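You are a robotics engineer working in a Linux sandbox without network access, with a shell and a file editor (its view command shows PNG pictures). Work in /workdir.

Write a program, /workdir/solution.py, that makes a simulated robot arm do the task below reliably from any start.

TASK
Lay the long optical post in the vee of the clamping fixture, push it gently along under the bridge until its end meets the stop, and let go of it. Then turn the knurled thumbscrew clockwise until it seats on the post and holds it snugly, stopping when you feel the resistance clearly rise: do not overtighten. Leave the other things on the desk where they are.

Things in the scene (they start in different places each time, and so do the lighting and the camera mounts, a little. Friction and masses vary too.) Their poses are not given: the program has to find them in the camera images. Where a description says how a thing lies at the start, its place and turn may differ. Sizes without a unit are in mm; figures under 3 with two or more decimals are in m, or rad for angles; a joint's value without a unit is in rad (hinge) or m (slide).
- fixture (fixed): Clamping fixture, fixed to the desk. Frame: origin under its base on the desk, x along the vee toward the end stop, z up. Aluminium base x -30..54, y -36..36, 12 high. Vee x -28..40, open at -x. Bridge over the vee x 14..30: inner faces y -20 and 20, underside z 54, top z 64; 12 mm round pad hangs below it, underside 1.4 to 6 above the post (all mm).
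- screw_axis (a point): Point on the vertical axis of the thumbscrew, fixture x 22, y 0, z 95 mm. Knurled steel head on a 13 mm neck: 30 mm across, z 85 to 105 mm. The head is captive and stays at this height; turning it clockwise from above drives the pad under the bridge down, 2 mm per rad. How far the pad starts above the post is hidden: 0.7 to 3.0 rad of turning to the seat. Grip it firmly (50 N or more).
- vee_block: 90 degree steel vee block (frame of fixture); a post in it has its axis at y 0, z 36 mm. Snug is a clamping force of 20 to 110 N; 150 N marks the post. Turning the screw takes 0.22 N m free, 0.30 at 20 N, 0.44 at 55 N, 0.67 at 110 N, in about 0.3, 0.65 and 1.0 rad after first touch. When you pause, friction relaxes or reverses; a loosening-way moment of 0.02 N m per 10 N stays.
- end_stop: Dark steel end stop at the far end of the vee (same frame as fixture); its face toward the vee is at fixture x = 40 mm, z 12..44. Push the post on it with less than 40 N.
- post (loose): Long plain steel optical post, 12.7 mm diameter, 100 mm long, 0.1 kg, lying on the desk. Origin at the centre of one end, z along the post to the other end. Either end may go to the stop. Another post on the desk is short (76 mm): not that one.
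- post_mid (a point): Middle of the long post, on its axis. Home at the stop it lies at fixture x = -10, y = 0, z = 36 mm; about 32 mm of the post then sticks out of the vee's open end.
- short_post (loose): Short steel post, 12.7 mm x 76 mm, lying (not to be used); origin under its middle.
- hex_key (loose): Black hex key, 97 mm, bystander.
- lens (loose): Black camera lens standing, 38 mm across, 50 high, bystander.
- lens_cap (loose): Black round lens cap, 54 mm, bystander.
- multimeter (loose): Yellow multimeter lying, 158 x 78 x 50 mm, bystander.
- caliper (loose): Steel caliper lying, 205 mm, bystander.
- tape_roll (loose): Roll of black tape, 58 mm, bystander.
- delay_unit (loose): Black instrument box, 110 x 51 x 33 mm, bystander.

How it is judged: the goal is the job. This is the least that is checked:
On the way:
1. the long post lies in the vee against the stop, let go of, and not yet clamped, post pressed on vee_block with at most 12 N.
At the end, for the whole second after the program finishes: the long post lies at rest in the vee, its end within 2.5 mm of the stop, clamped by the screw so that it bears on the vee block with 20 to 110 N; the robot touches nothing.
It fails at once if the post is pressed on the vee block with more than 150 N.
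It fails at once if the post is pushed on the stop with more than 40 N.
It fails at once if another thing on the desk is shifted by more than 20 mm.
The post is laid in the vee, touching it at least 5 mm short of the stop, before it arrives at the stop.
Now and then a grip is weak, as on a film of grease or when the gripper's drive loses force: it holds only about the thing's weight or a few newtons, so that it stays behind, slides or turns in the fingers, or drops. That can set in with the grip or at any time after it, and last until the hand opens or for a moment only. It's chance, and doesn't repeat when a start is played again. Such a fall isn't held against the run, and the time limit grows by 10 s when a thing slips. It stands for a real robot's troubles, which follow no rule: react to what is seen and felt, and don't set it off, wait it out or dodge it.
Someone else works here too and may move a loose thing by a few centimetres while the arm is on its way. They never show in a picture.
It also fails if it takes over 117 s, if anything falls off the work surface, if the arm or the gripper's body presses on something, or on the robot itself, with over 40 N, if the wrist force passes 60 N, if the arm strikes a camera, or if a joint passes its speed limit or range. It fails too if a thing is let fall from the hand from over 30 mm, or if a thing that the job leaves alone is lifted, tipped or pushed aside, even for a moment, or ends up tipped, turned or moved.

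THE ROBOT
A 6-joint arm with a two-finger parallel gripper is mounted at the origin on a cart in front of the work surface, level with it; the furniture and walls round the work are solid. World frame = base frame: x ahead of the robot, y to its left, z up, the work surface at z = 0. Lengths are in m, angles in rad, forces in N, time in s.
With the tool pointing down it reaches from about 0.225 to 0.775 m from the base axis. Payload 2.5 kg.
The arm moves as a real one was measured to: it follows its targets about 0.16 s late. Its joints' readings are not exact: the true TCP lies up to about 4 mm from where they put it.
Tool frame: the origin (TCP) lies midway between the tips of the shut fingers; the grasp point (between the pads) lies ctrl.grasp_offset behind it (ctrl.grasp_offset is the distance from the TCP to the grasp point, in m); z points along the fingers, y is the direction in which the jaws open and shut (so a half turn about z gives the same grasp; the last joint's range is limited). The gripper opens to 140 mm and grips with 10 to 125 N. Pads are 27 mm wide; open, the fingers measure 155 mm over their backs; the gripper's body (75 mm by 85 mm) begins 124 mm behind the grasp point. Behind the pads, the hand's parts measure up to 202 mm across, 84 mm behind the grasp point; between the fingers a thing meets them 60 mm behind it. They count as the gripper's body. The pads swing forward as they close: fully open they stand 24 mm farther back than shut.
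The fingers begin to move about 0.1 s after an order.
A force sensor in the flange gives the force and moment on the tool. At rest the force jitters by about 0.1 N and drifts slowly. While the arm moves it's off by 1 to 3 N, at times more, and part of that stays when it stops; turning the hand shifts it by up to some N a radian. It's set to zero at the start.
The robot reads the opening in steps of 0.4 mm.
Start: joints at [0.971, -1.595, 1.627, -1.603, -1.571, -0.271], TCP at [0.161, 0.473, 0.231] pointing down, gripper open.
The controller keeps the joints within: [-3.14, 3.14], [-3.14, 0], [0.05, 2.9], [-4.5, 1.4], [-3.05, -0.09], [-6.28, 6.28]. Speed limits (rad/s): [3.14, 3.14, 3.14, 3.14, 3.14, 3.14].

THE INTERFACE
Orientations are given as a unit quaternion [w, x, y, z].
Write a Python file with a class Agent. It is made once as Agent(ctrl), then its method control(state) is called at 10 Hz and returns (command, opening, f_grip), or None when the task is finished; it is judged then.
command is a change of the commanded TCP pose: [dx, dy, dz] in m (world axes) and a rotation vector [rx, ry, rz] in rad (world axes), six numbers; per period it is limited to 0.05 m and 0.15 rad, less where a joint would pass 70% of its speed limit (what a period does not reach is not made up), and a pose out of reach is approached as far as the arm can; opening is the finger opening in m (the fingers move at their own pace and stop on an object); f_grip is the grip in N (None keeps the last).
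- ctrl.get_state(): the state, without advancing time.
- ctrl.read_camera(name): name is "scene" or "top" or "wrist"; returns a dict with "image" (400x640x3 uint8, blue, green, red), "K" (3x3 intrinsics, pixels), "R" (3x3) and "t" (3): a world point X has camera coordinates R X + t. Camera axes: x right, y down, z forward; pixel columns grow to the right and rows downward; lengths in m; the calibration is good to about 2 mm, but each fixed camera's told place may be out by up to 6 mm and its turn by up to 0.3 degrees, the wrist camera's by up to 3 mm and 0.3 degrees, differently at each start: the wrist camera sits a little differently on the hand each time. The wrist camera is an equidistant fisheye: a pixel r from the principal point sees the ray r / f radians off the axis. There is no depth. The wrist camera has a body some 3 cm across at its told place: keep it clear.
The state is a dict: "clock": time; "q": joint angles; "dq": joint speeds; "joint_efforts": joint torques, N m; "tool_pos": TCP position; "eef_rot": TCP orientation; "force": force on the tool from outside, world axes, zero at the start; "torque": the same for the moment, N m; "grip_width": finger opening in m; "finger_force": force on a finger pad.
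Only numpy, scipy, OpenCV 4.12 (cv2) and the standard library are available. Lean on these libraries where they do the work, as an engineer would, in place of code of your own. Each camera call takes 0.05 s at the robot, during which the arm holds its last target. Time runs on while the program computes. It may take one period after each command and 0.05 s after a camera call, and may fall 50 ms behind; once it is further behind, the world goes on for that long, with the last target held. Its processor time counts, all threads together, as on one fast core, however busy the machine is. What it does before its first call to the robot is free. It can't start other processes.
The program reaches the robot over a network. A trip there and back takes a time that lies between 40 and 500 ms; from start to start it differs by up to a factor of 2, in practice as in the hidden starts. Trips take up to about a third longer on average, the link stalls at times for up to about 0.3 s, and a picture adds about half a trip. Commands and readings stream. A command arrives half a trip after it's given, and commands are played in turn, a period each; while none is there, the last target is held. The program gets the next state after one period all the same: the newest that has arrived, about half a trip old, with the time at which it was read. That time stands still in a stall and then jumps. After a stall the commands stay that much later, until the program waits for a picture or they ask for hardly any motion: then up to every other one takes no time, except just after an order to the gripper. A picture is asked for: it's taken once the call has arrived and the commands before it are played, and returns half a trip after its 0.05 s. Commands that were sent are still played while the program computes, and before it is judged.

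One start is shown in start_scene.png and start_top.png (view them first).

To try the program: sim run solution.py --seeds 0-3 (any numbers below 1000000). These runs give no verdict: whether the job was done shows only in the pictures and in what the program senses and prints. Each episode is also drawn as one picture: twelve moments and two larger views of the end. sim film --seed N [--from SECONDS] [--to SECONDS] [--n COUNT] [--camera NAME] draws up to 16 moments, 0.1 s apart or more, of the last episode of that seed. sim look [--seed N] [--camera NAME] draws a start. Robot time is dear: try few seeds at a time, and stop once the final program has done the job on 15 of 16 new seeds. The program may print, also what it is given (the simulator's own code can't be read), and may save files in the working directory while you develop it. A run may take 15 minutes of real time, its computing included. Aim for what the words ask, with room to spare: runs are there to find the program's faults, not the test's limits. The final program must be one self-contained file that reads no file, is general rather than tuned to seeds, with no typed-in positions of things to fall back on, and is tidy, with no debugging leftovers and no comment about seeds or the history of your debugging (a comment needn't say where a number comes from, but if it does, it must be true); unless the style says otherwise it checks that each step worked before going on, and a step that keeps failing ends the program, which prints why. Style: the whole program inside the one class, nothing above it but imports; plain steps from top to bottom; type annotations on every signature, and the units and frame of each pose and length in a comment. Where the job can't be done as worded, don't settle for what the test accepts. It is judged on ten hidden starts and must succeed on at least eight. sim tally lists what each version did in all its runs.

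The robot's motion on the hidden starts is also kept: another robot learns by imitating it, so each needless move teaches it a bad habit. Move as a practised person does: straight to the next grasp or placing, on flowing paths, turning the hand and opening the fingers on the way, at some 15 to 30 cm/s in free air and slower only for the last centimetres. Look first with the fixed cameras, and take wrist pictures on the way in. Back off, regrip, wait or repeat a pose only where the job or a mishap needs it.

View /workdir/start_scene.png

View /workdir/start_top.png

```bash
cd /workdir; ls -la; sim --help; sim run --help; sim look --help; sim film --help; nproc; python3 -V
```

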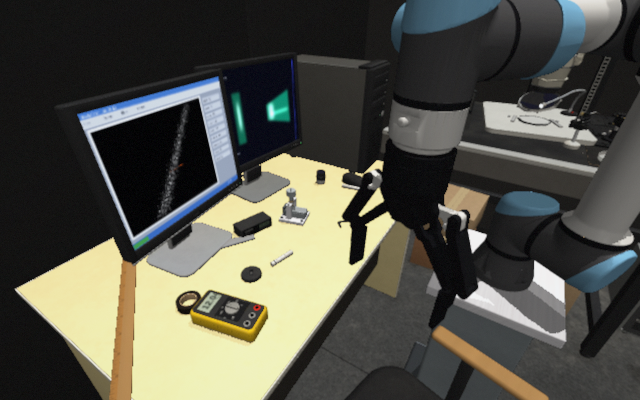

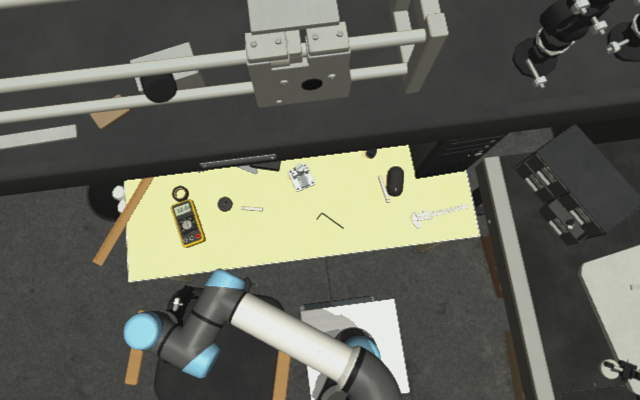

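```text
total 692
drwxr-xr-x  3 agent agent   4096 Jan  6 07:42 .
drwxr-xr-x 23 root  root    4096 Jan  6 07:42 ..
drwxr-xr-x  2 agent agent   4096 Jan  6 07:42 pics
-rw-r--r--  1 agent agent 377898 Jan  1  1970 start_scene.png
-rw-r--r--  1 agent agent 313691 Jan  1  1970 start_top.png
usage: sim [-h] {run,look,film,tally} ...

positional arguments:
  {run,look,film,tally}

options:
  -h, --help            show this help message and exit
usage: sim run [-h] [--seeds SEEDS] [--film] program

positional arguments:
  program

options:
  -h, --help     show this help message and exit
  --seeds SEEDS
  --film
usage: sim look [-h] [--seed SEED] [--camera CAMERA]

options:
  -h, --help       show this help message and exit
  --seed SEED
  --camera CAMERA
usage: sim film [-h] [--seed SEED] [--from START] [--to STOP] [--n N]
                [--camera CAMERA]

options:
  -h, --help       show this help message and exit
  --seed SEED
  --from START
  --to STOP
  --n N
  --camera CAMERA
4
Python 3.13.15
```

```bash
cd /workdir; for s in 0 1 2 3 4 5 6 7; do sim look --seed $s --camera top; sim look --seed $s --camera scene; done; sim look --seed 0 --camera wrist; ls pics; sim tally
```

```text
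picture: /workdir/pics/look_1.png
picture: /workdir/pics/look_2.png
picture: /workdir/pics/look_3.png
picture: /workdir/pics/look_4.png
picture: /workdir/pics/look_5.png
picture: /workdir/pics/look_6.png
picture: /workdir/pics/look_7.png
picture: /workdir/pics/look_8.png
picture: /workdir/pics/look_9.png
picture: /workdir/pics/look_10.png
picture: /workdir/pics/look_11.png
picture: /workdir/pics/look_12.png
picture: /workdir/pics/look_13.png
picture: /workdir/pics/look_14.png
picture: /workdir/pics/look_15.png
picture: /workdir/pics/look_16.png
picture: /workdir/pics/look_17.png
look_1.png
look_10.png
look_11.png
look_12.png
look_13.png
look_14.png
look_15.png
look_16.png
look_17.png
look_2.png
look_3.png
look_4.png
look_5.png
look_6.png
look_7.png
look_8.png
look_9.png
no runs yet
```

```bash
cd /workdir; cat > m.py <<E
import cv2,numpy as np
T=[cv2.imread(f'pics/look_{2*i+1}.png') for i in range(8)]
print(T[0].shape)
S=[cv2.imread(f'pics/look_{2*i+2}.png') for i in range(8)]
c=[cv2.resize(t[120:300,100:500],None,fx=2.3,fy=2.3,interpolation=cv2.INTER_CUBIC) for t in T]
cv2.imwrite('a.png',np.vstack([np.hstack(c[i:i+2]) for i in range(0,8,2)]))
c=[cv2.resize(t[120:360,100:460],None,fx=2,fy=2,interpolation=cv2.INTER_CUBIC) for t in S]
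cv2.imwrite('b.png',np.vstack([np.hstack(c[i:i+2]) for i in range(0,8,2)]))
E
python3 m.py
```

View /workdir/a.png

View /workdir/b.png

View /workdir/pics/look_17.png

```text
(400, 640, 3)
```

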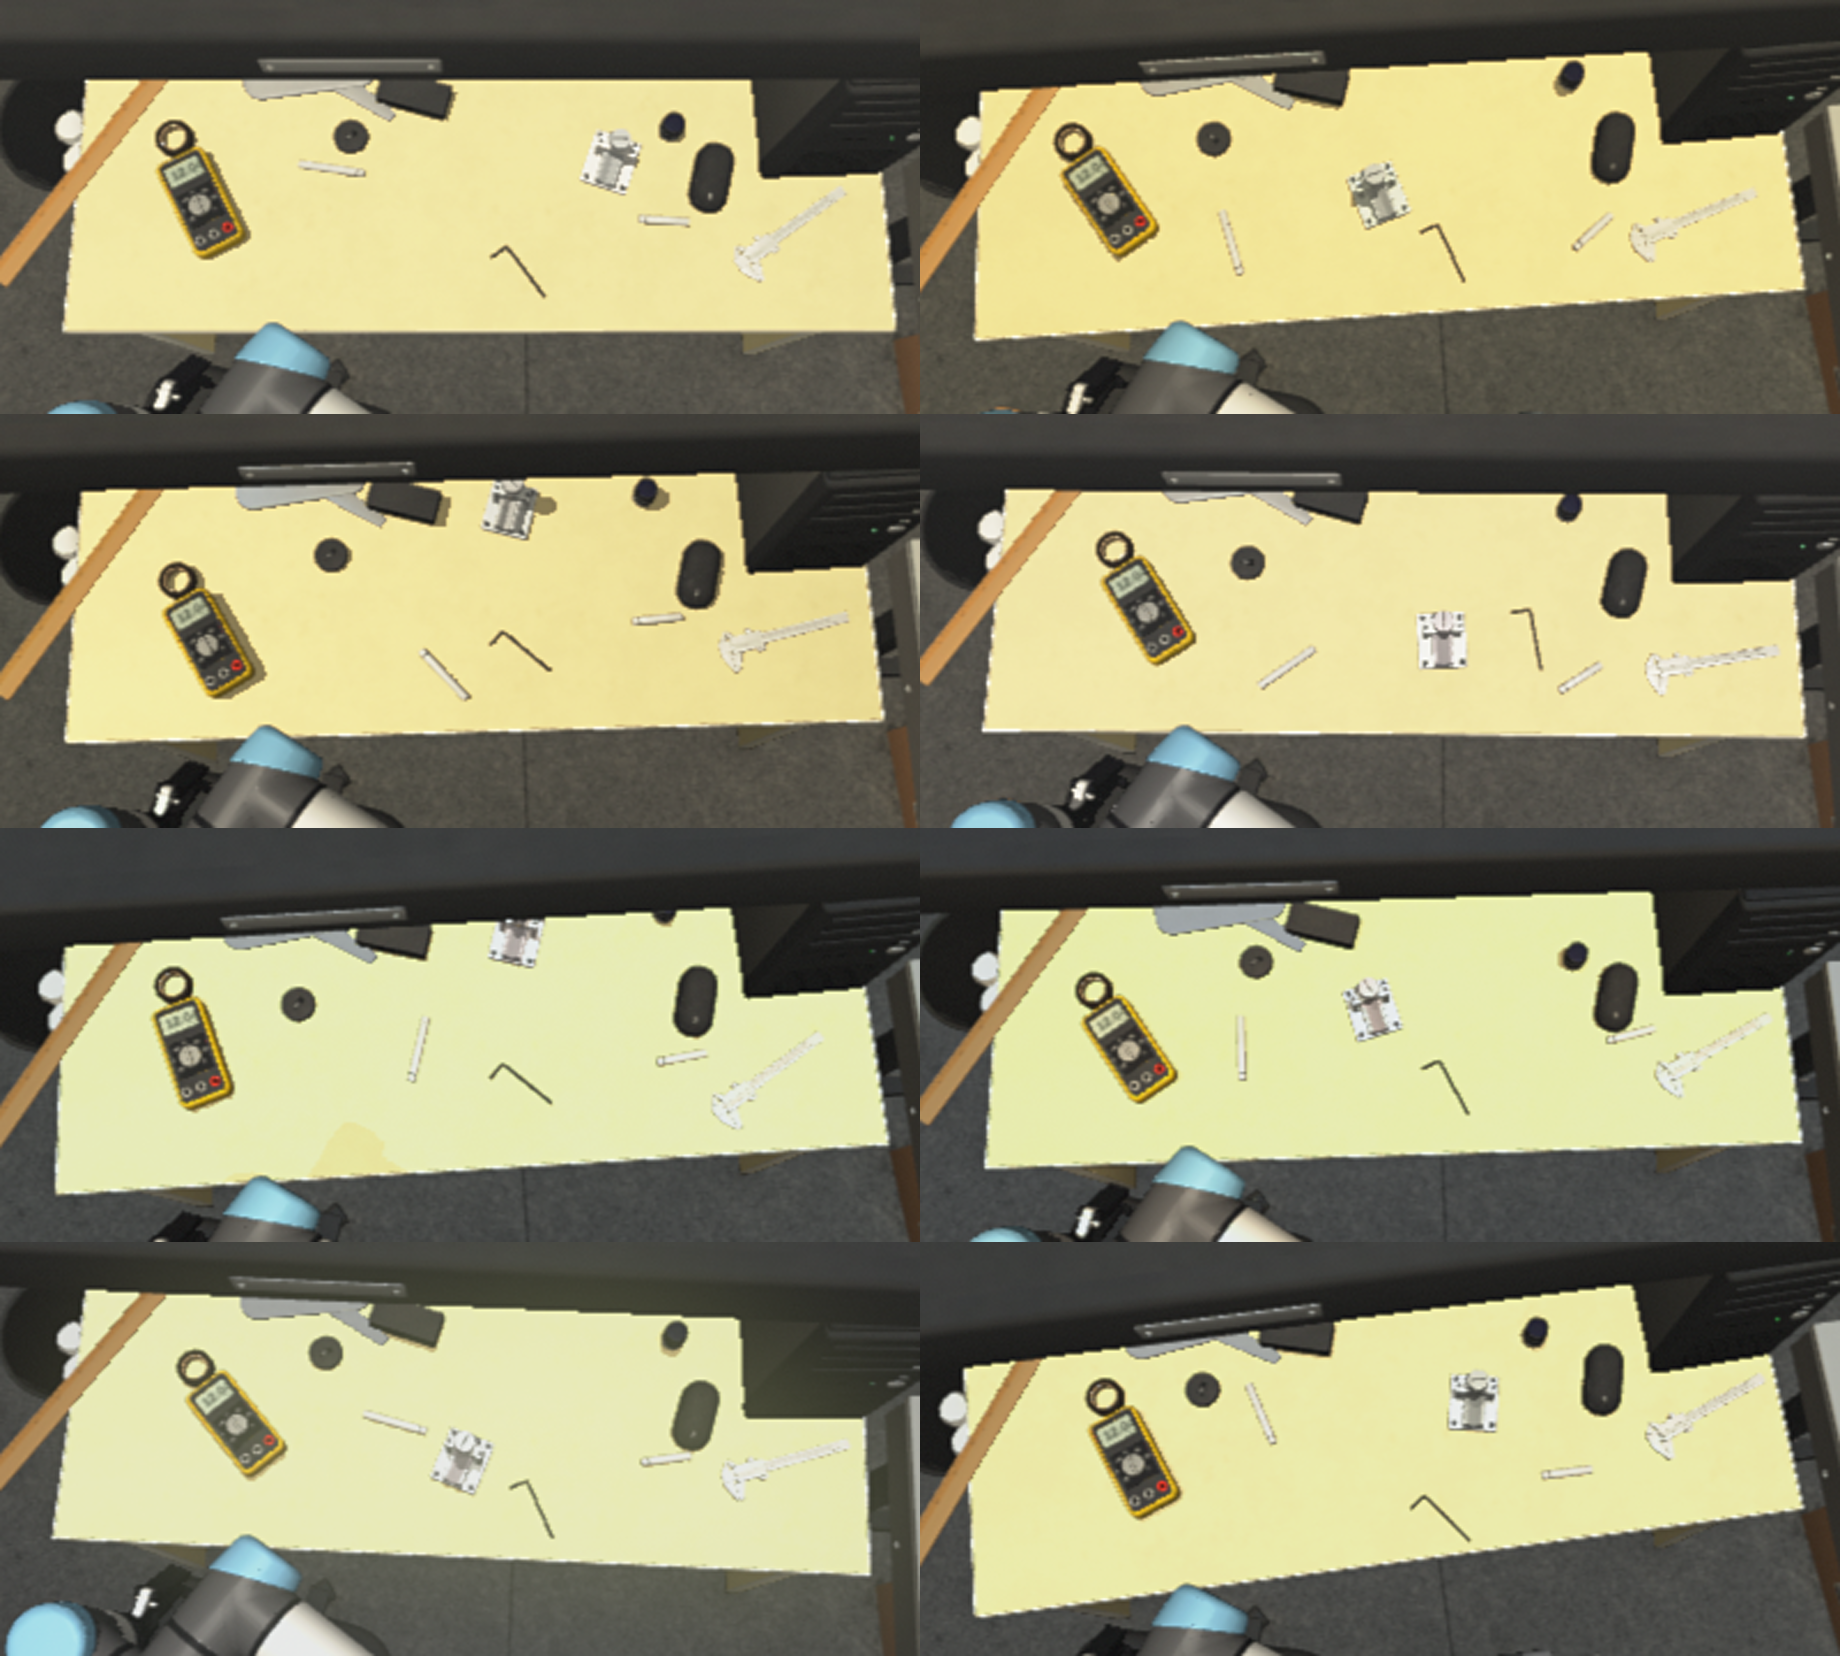

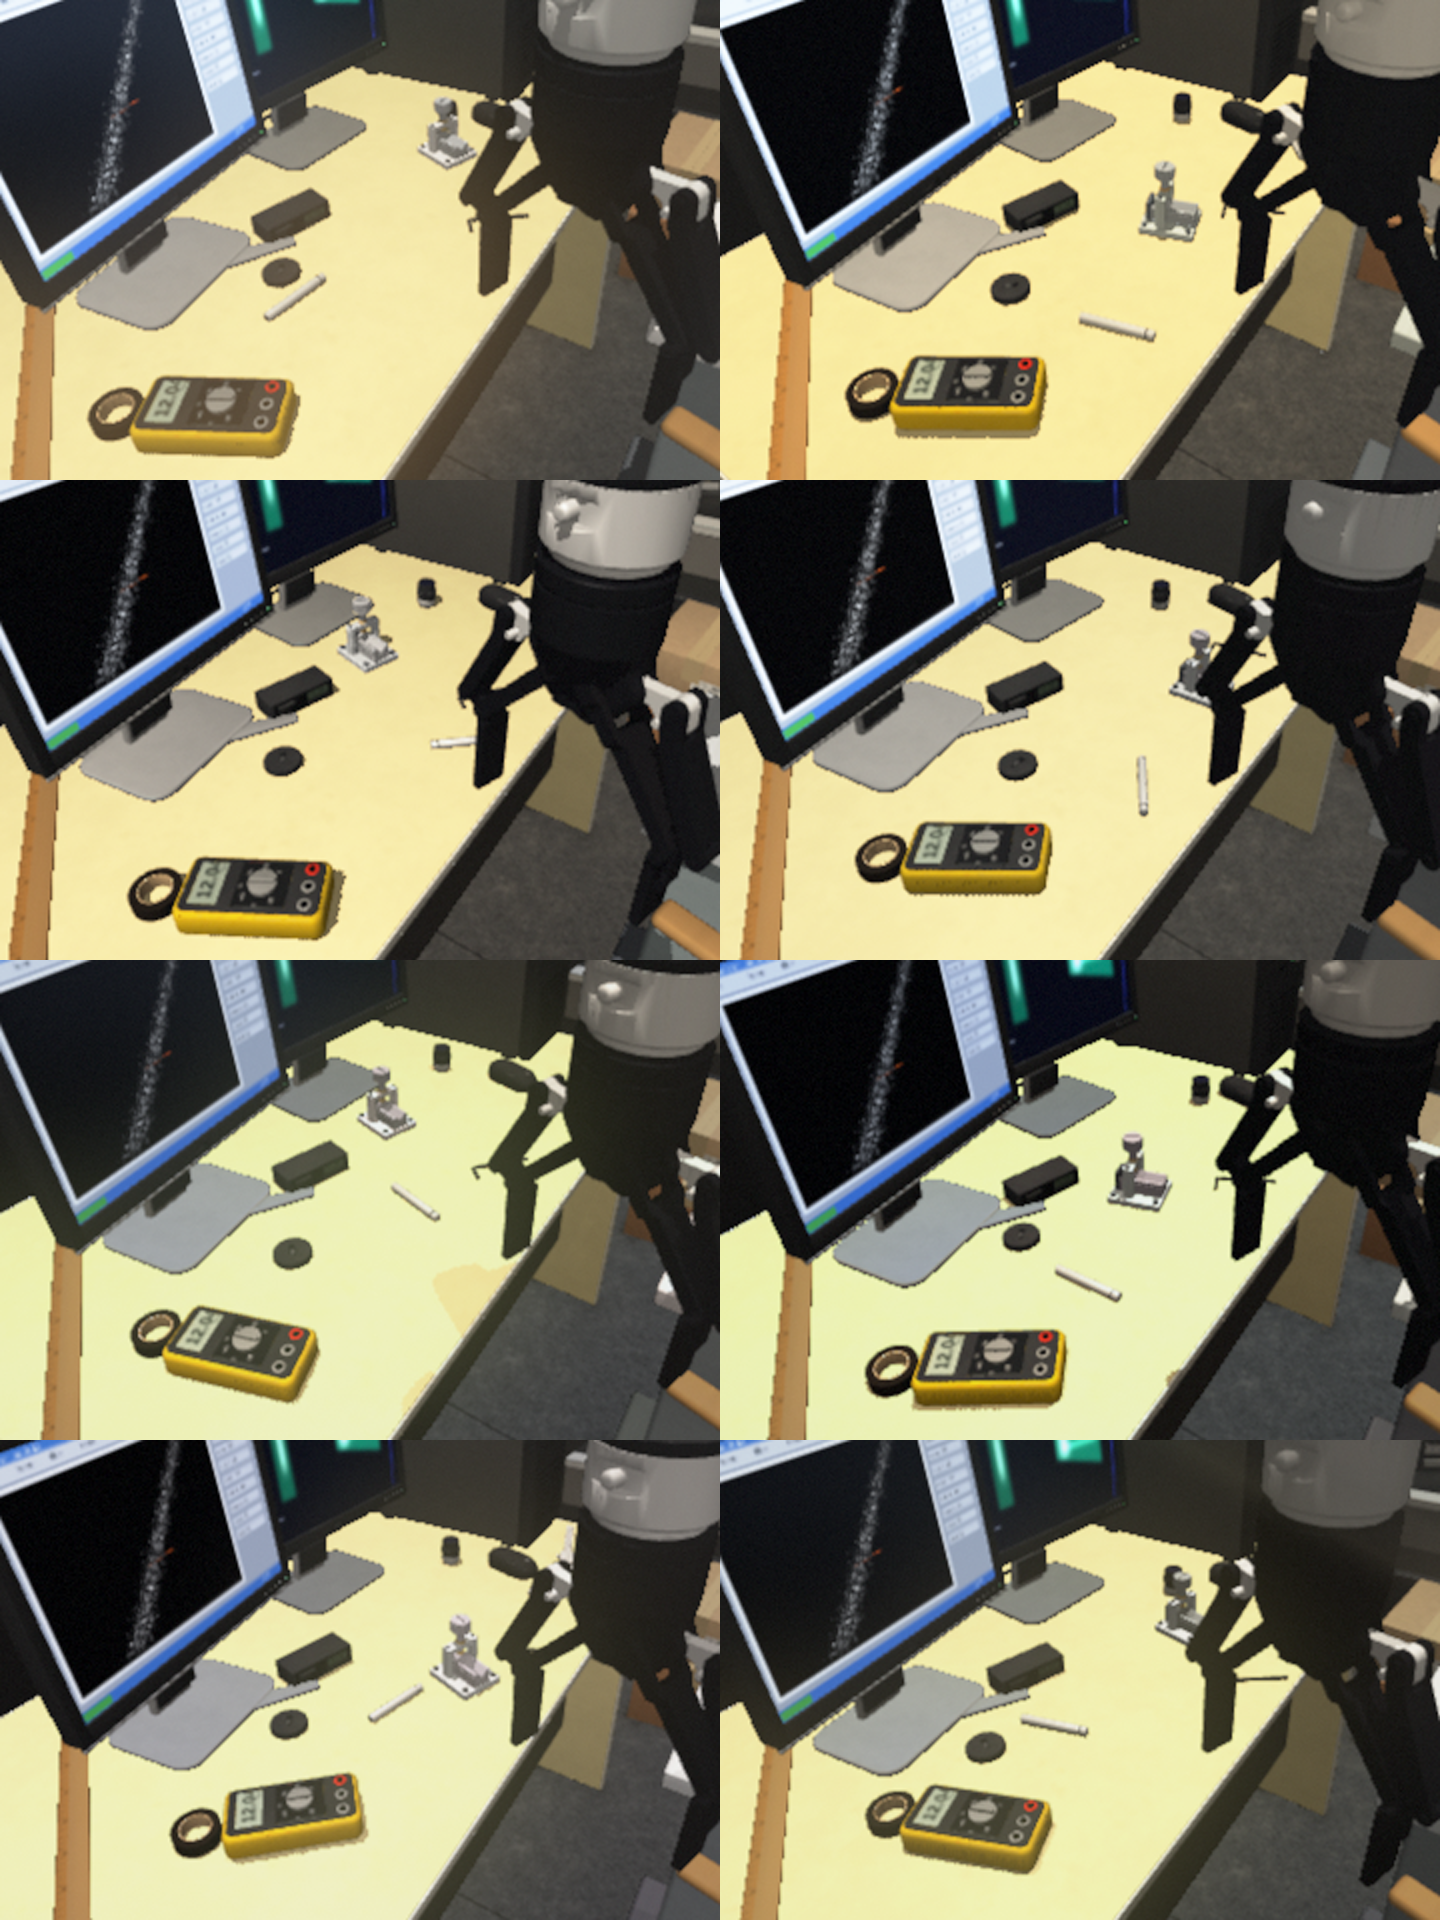

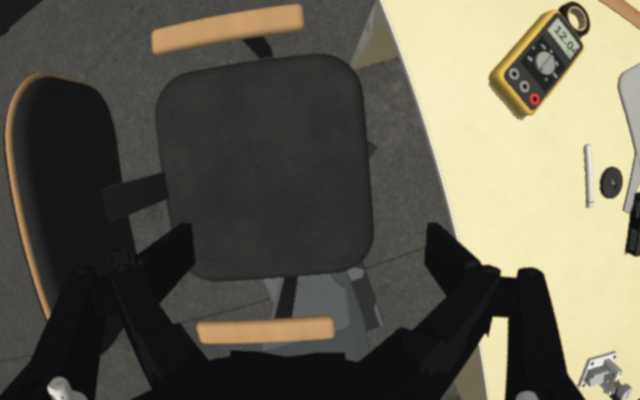

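```bash
cd /workdir; mkdir -p d; cat > cap.py <<'E'
import numpy as np, pickle, os, time
class Agent:
    def __init__(s,ctrl):
        s.c=ctrl
        st=ctrl.get_state()
        d={n:ctrl.read_camera(n) for n in ('top','scene','wrist')}
        d['state']=st
        n=len([f for f in os.listdir('d') if f.startswith('start')])
        pickle.dump(d,open(f'd/start{n}.pkl','wb'))
        if n==0:
            print(st,ctrl.grasp_offset,[a for a in dir(ctrl) if a[0]!='_'])
            for k in ('top','scene','wrist'):
                c=d[k];print(k,c.keys(),c['K'],c['R'],-c['R'].T@c['t'])
        print(n,st['clock'],ctrl.get_state()['clock'])
    def control(s,st):
        print(st['clock'])
        return None
E
time sim run cap.py --seeds 0-0; ls d pics
```

```text
seed 0: ran (2.51 s)
  peaks (forces smoothed over 0.04 s; joint_speed as a share of its limit): {'wrist_N': 0.02, 'joint_speed': 0.0}
  printed:
    {'clock': 0.0, 'q': array([ 0.97068 , -1.594512,  1.627236, -1.603488, -1.5708  , -0.271356]), 'dq': array([ 1.48838634e-03, -1.13039224e-03, -3.63447166e-03, -9.41855247e-04,
           -2.75281206e-03,  2.68515603e-05]), 'joint_efforts': array([ 2.58280892e-02, -2.24196990e+01, -2.37165006e+01, -2.68027204e+00,
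           -1.09956700e-02,  1.26149574e-02]), 'tool_pos': array([0.16144985, 0.47320742, 0.23118574]), 'eef_rot': array([ 7.26272831e-06,  8.13286541e-01,  5.81863388e-01, -1.45561432e-05]), 'force': array([0., 0., 0.]), 'torque': array([-3.04452123e-05, -4.28373864e-04,  2.59127805e-04]), 'finger_force': 0.0, 'grip_width': 0.139908} 0.0188 ['IKError', 'get_state', 'grasp_offset', 'read_camera']
    top dict_keys(['image', 'K', 'R', 't']) [[464.97136952   0.         307.80290657]
     [  0.         464.97136952 197.57176   ]
     [  0.           0.           1.        ]] [[-0.00466028 -0.99998837  0.00124282]
     [-0.97082004  0.00422635 -0.23977195]
     [ 0.23976391 -0.00232396 -0.97082844]] [0.16502317 0.12354612 1.57574236]
    scene dict_keys(['image', 'K', 'R', 't']) [[323.39314075   0.         314.86619948]
     [  0.         323.39314075 204.9835857 ]
     [  0.           0.           1.        ]] [[-0.86018174 -0.50952576 -0.02169961]
     [-0.26097085  0.47632987 -0.83964521]
     [ 0.43815703 -0.71658451 -0.54270162]] [0.07395302 0.78695868 0.60825246]
    wrist dict_keys(['image', 'K', 'R', 't']) [[359.39134158   0.         326.02980777]
     [  0.         359.39134158 198.62666275]
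     [  0.           0.           1.        ]] [[ 9.46121627e-01 -3.23810747e-01 -6.82737882e-04]
     [-3.17142694e-01 -9.27060257e-01  1.99949471e-01]
     [-6.53787267e-02 -1.88959994e-01 -9.79805972e-01]] [0.19431905 0.53308942 0.45433916]
    0 0.0 1.0583
    1.0583
1 run
d:
start0.pkl

pics:
look_1.png
look_10.png
look_11.png
look_12.png
look_13.png
look_14.png
look_15.png
look_16.png
look_17.png
look_2.png
look_3.png
look_4.png
look_5.png
look_6.png
look_7.png
look_8.png
look_9.png

real	0m5.275s
user	0m0.035s
sys	0m0.004s
```

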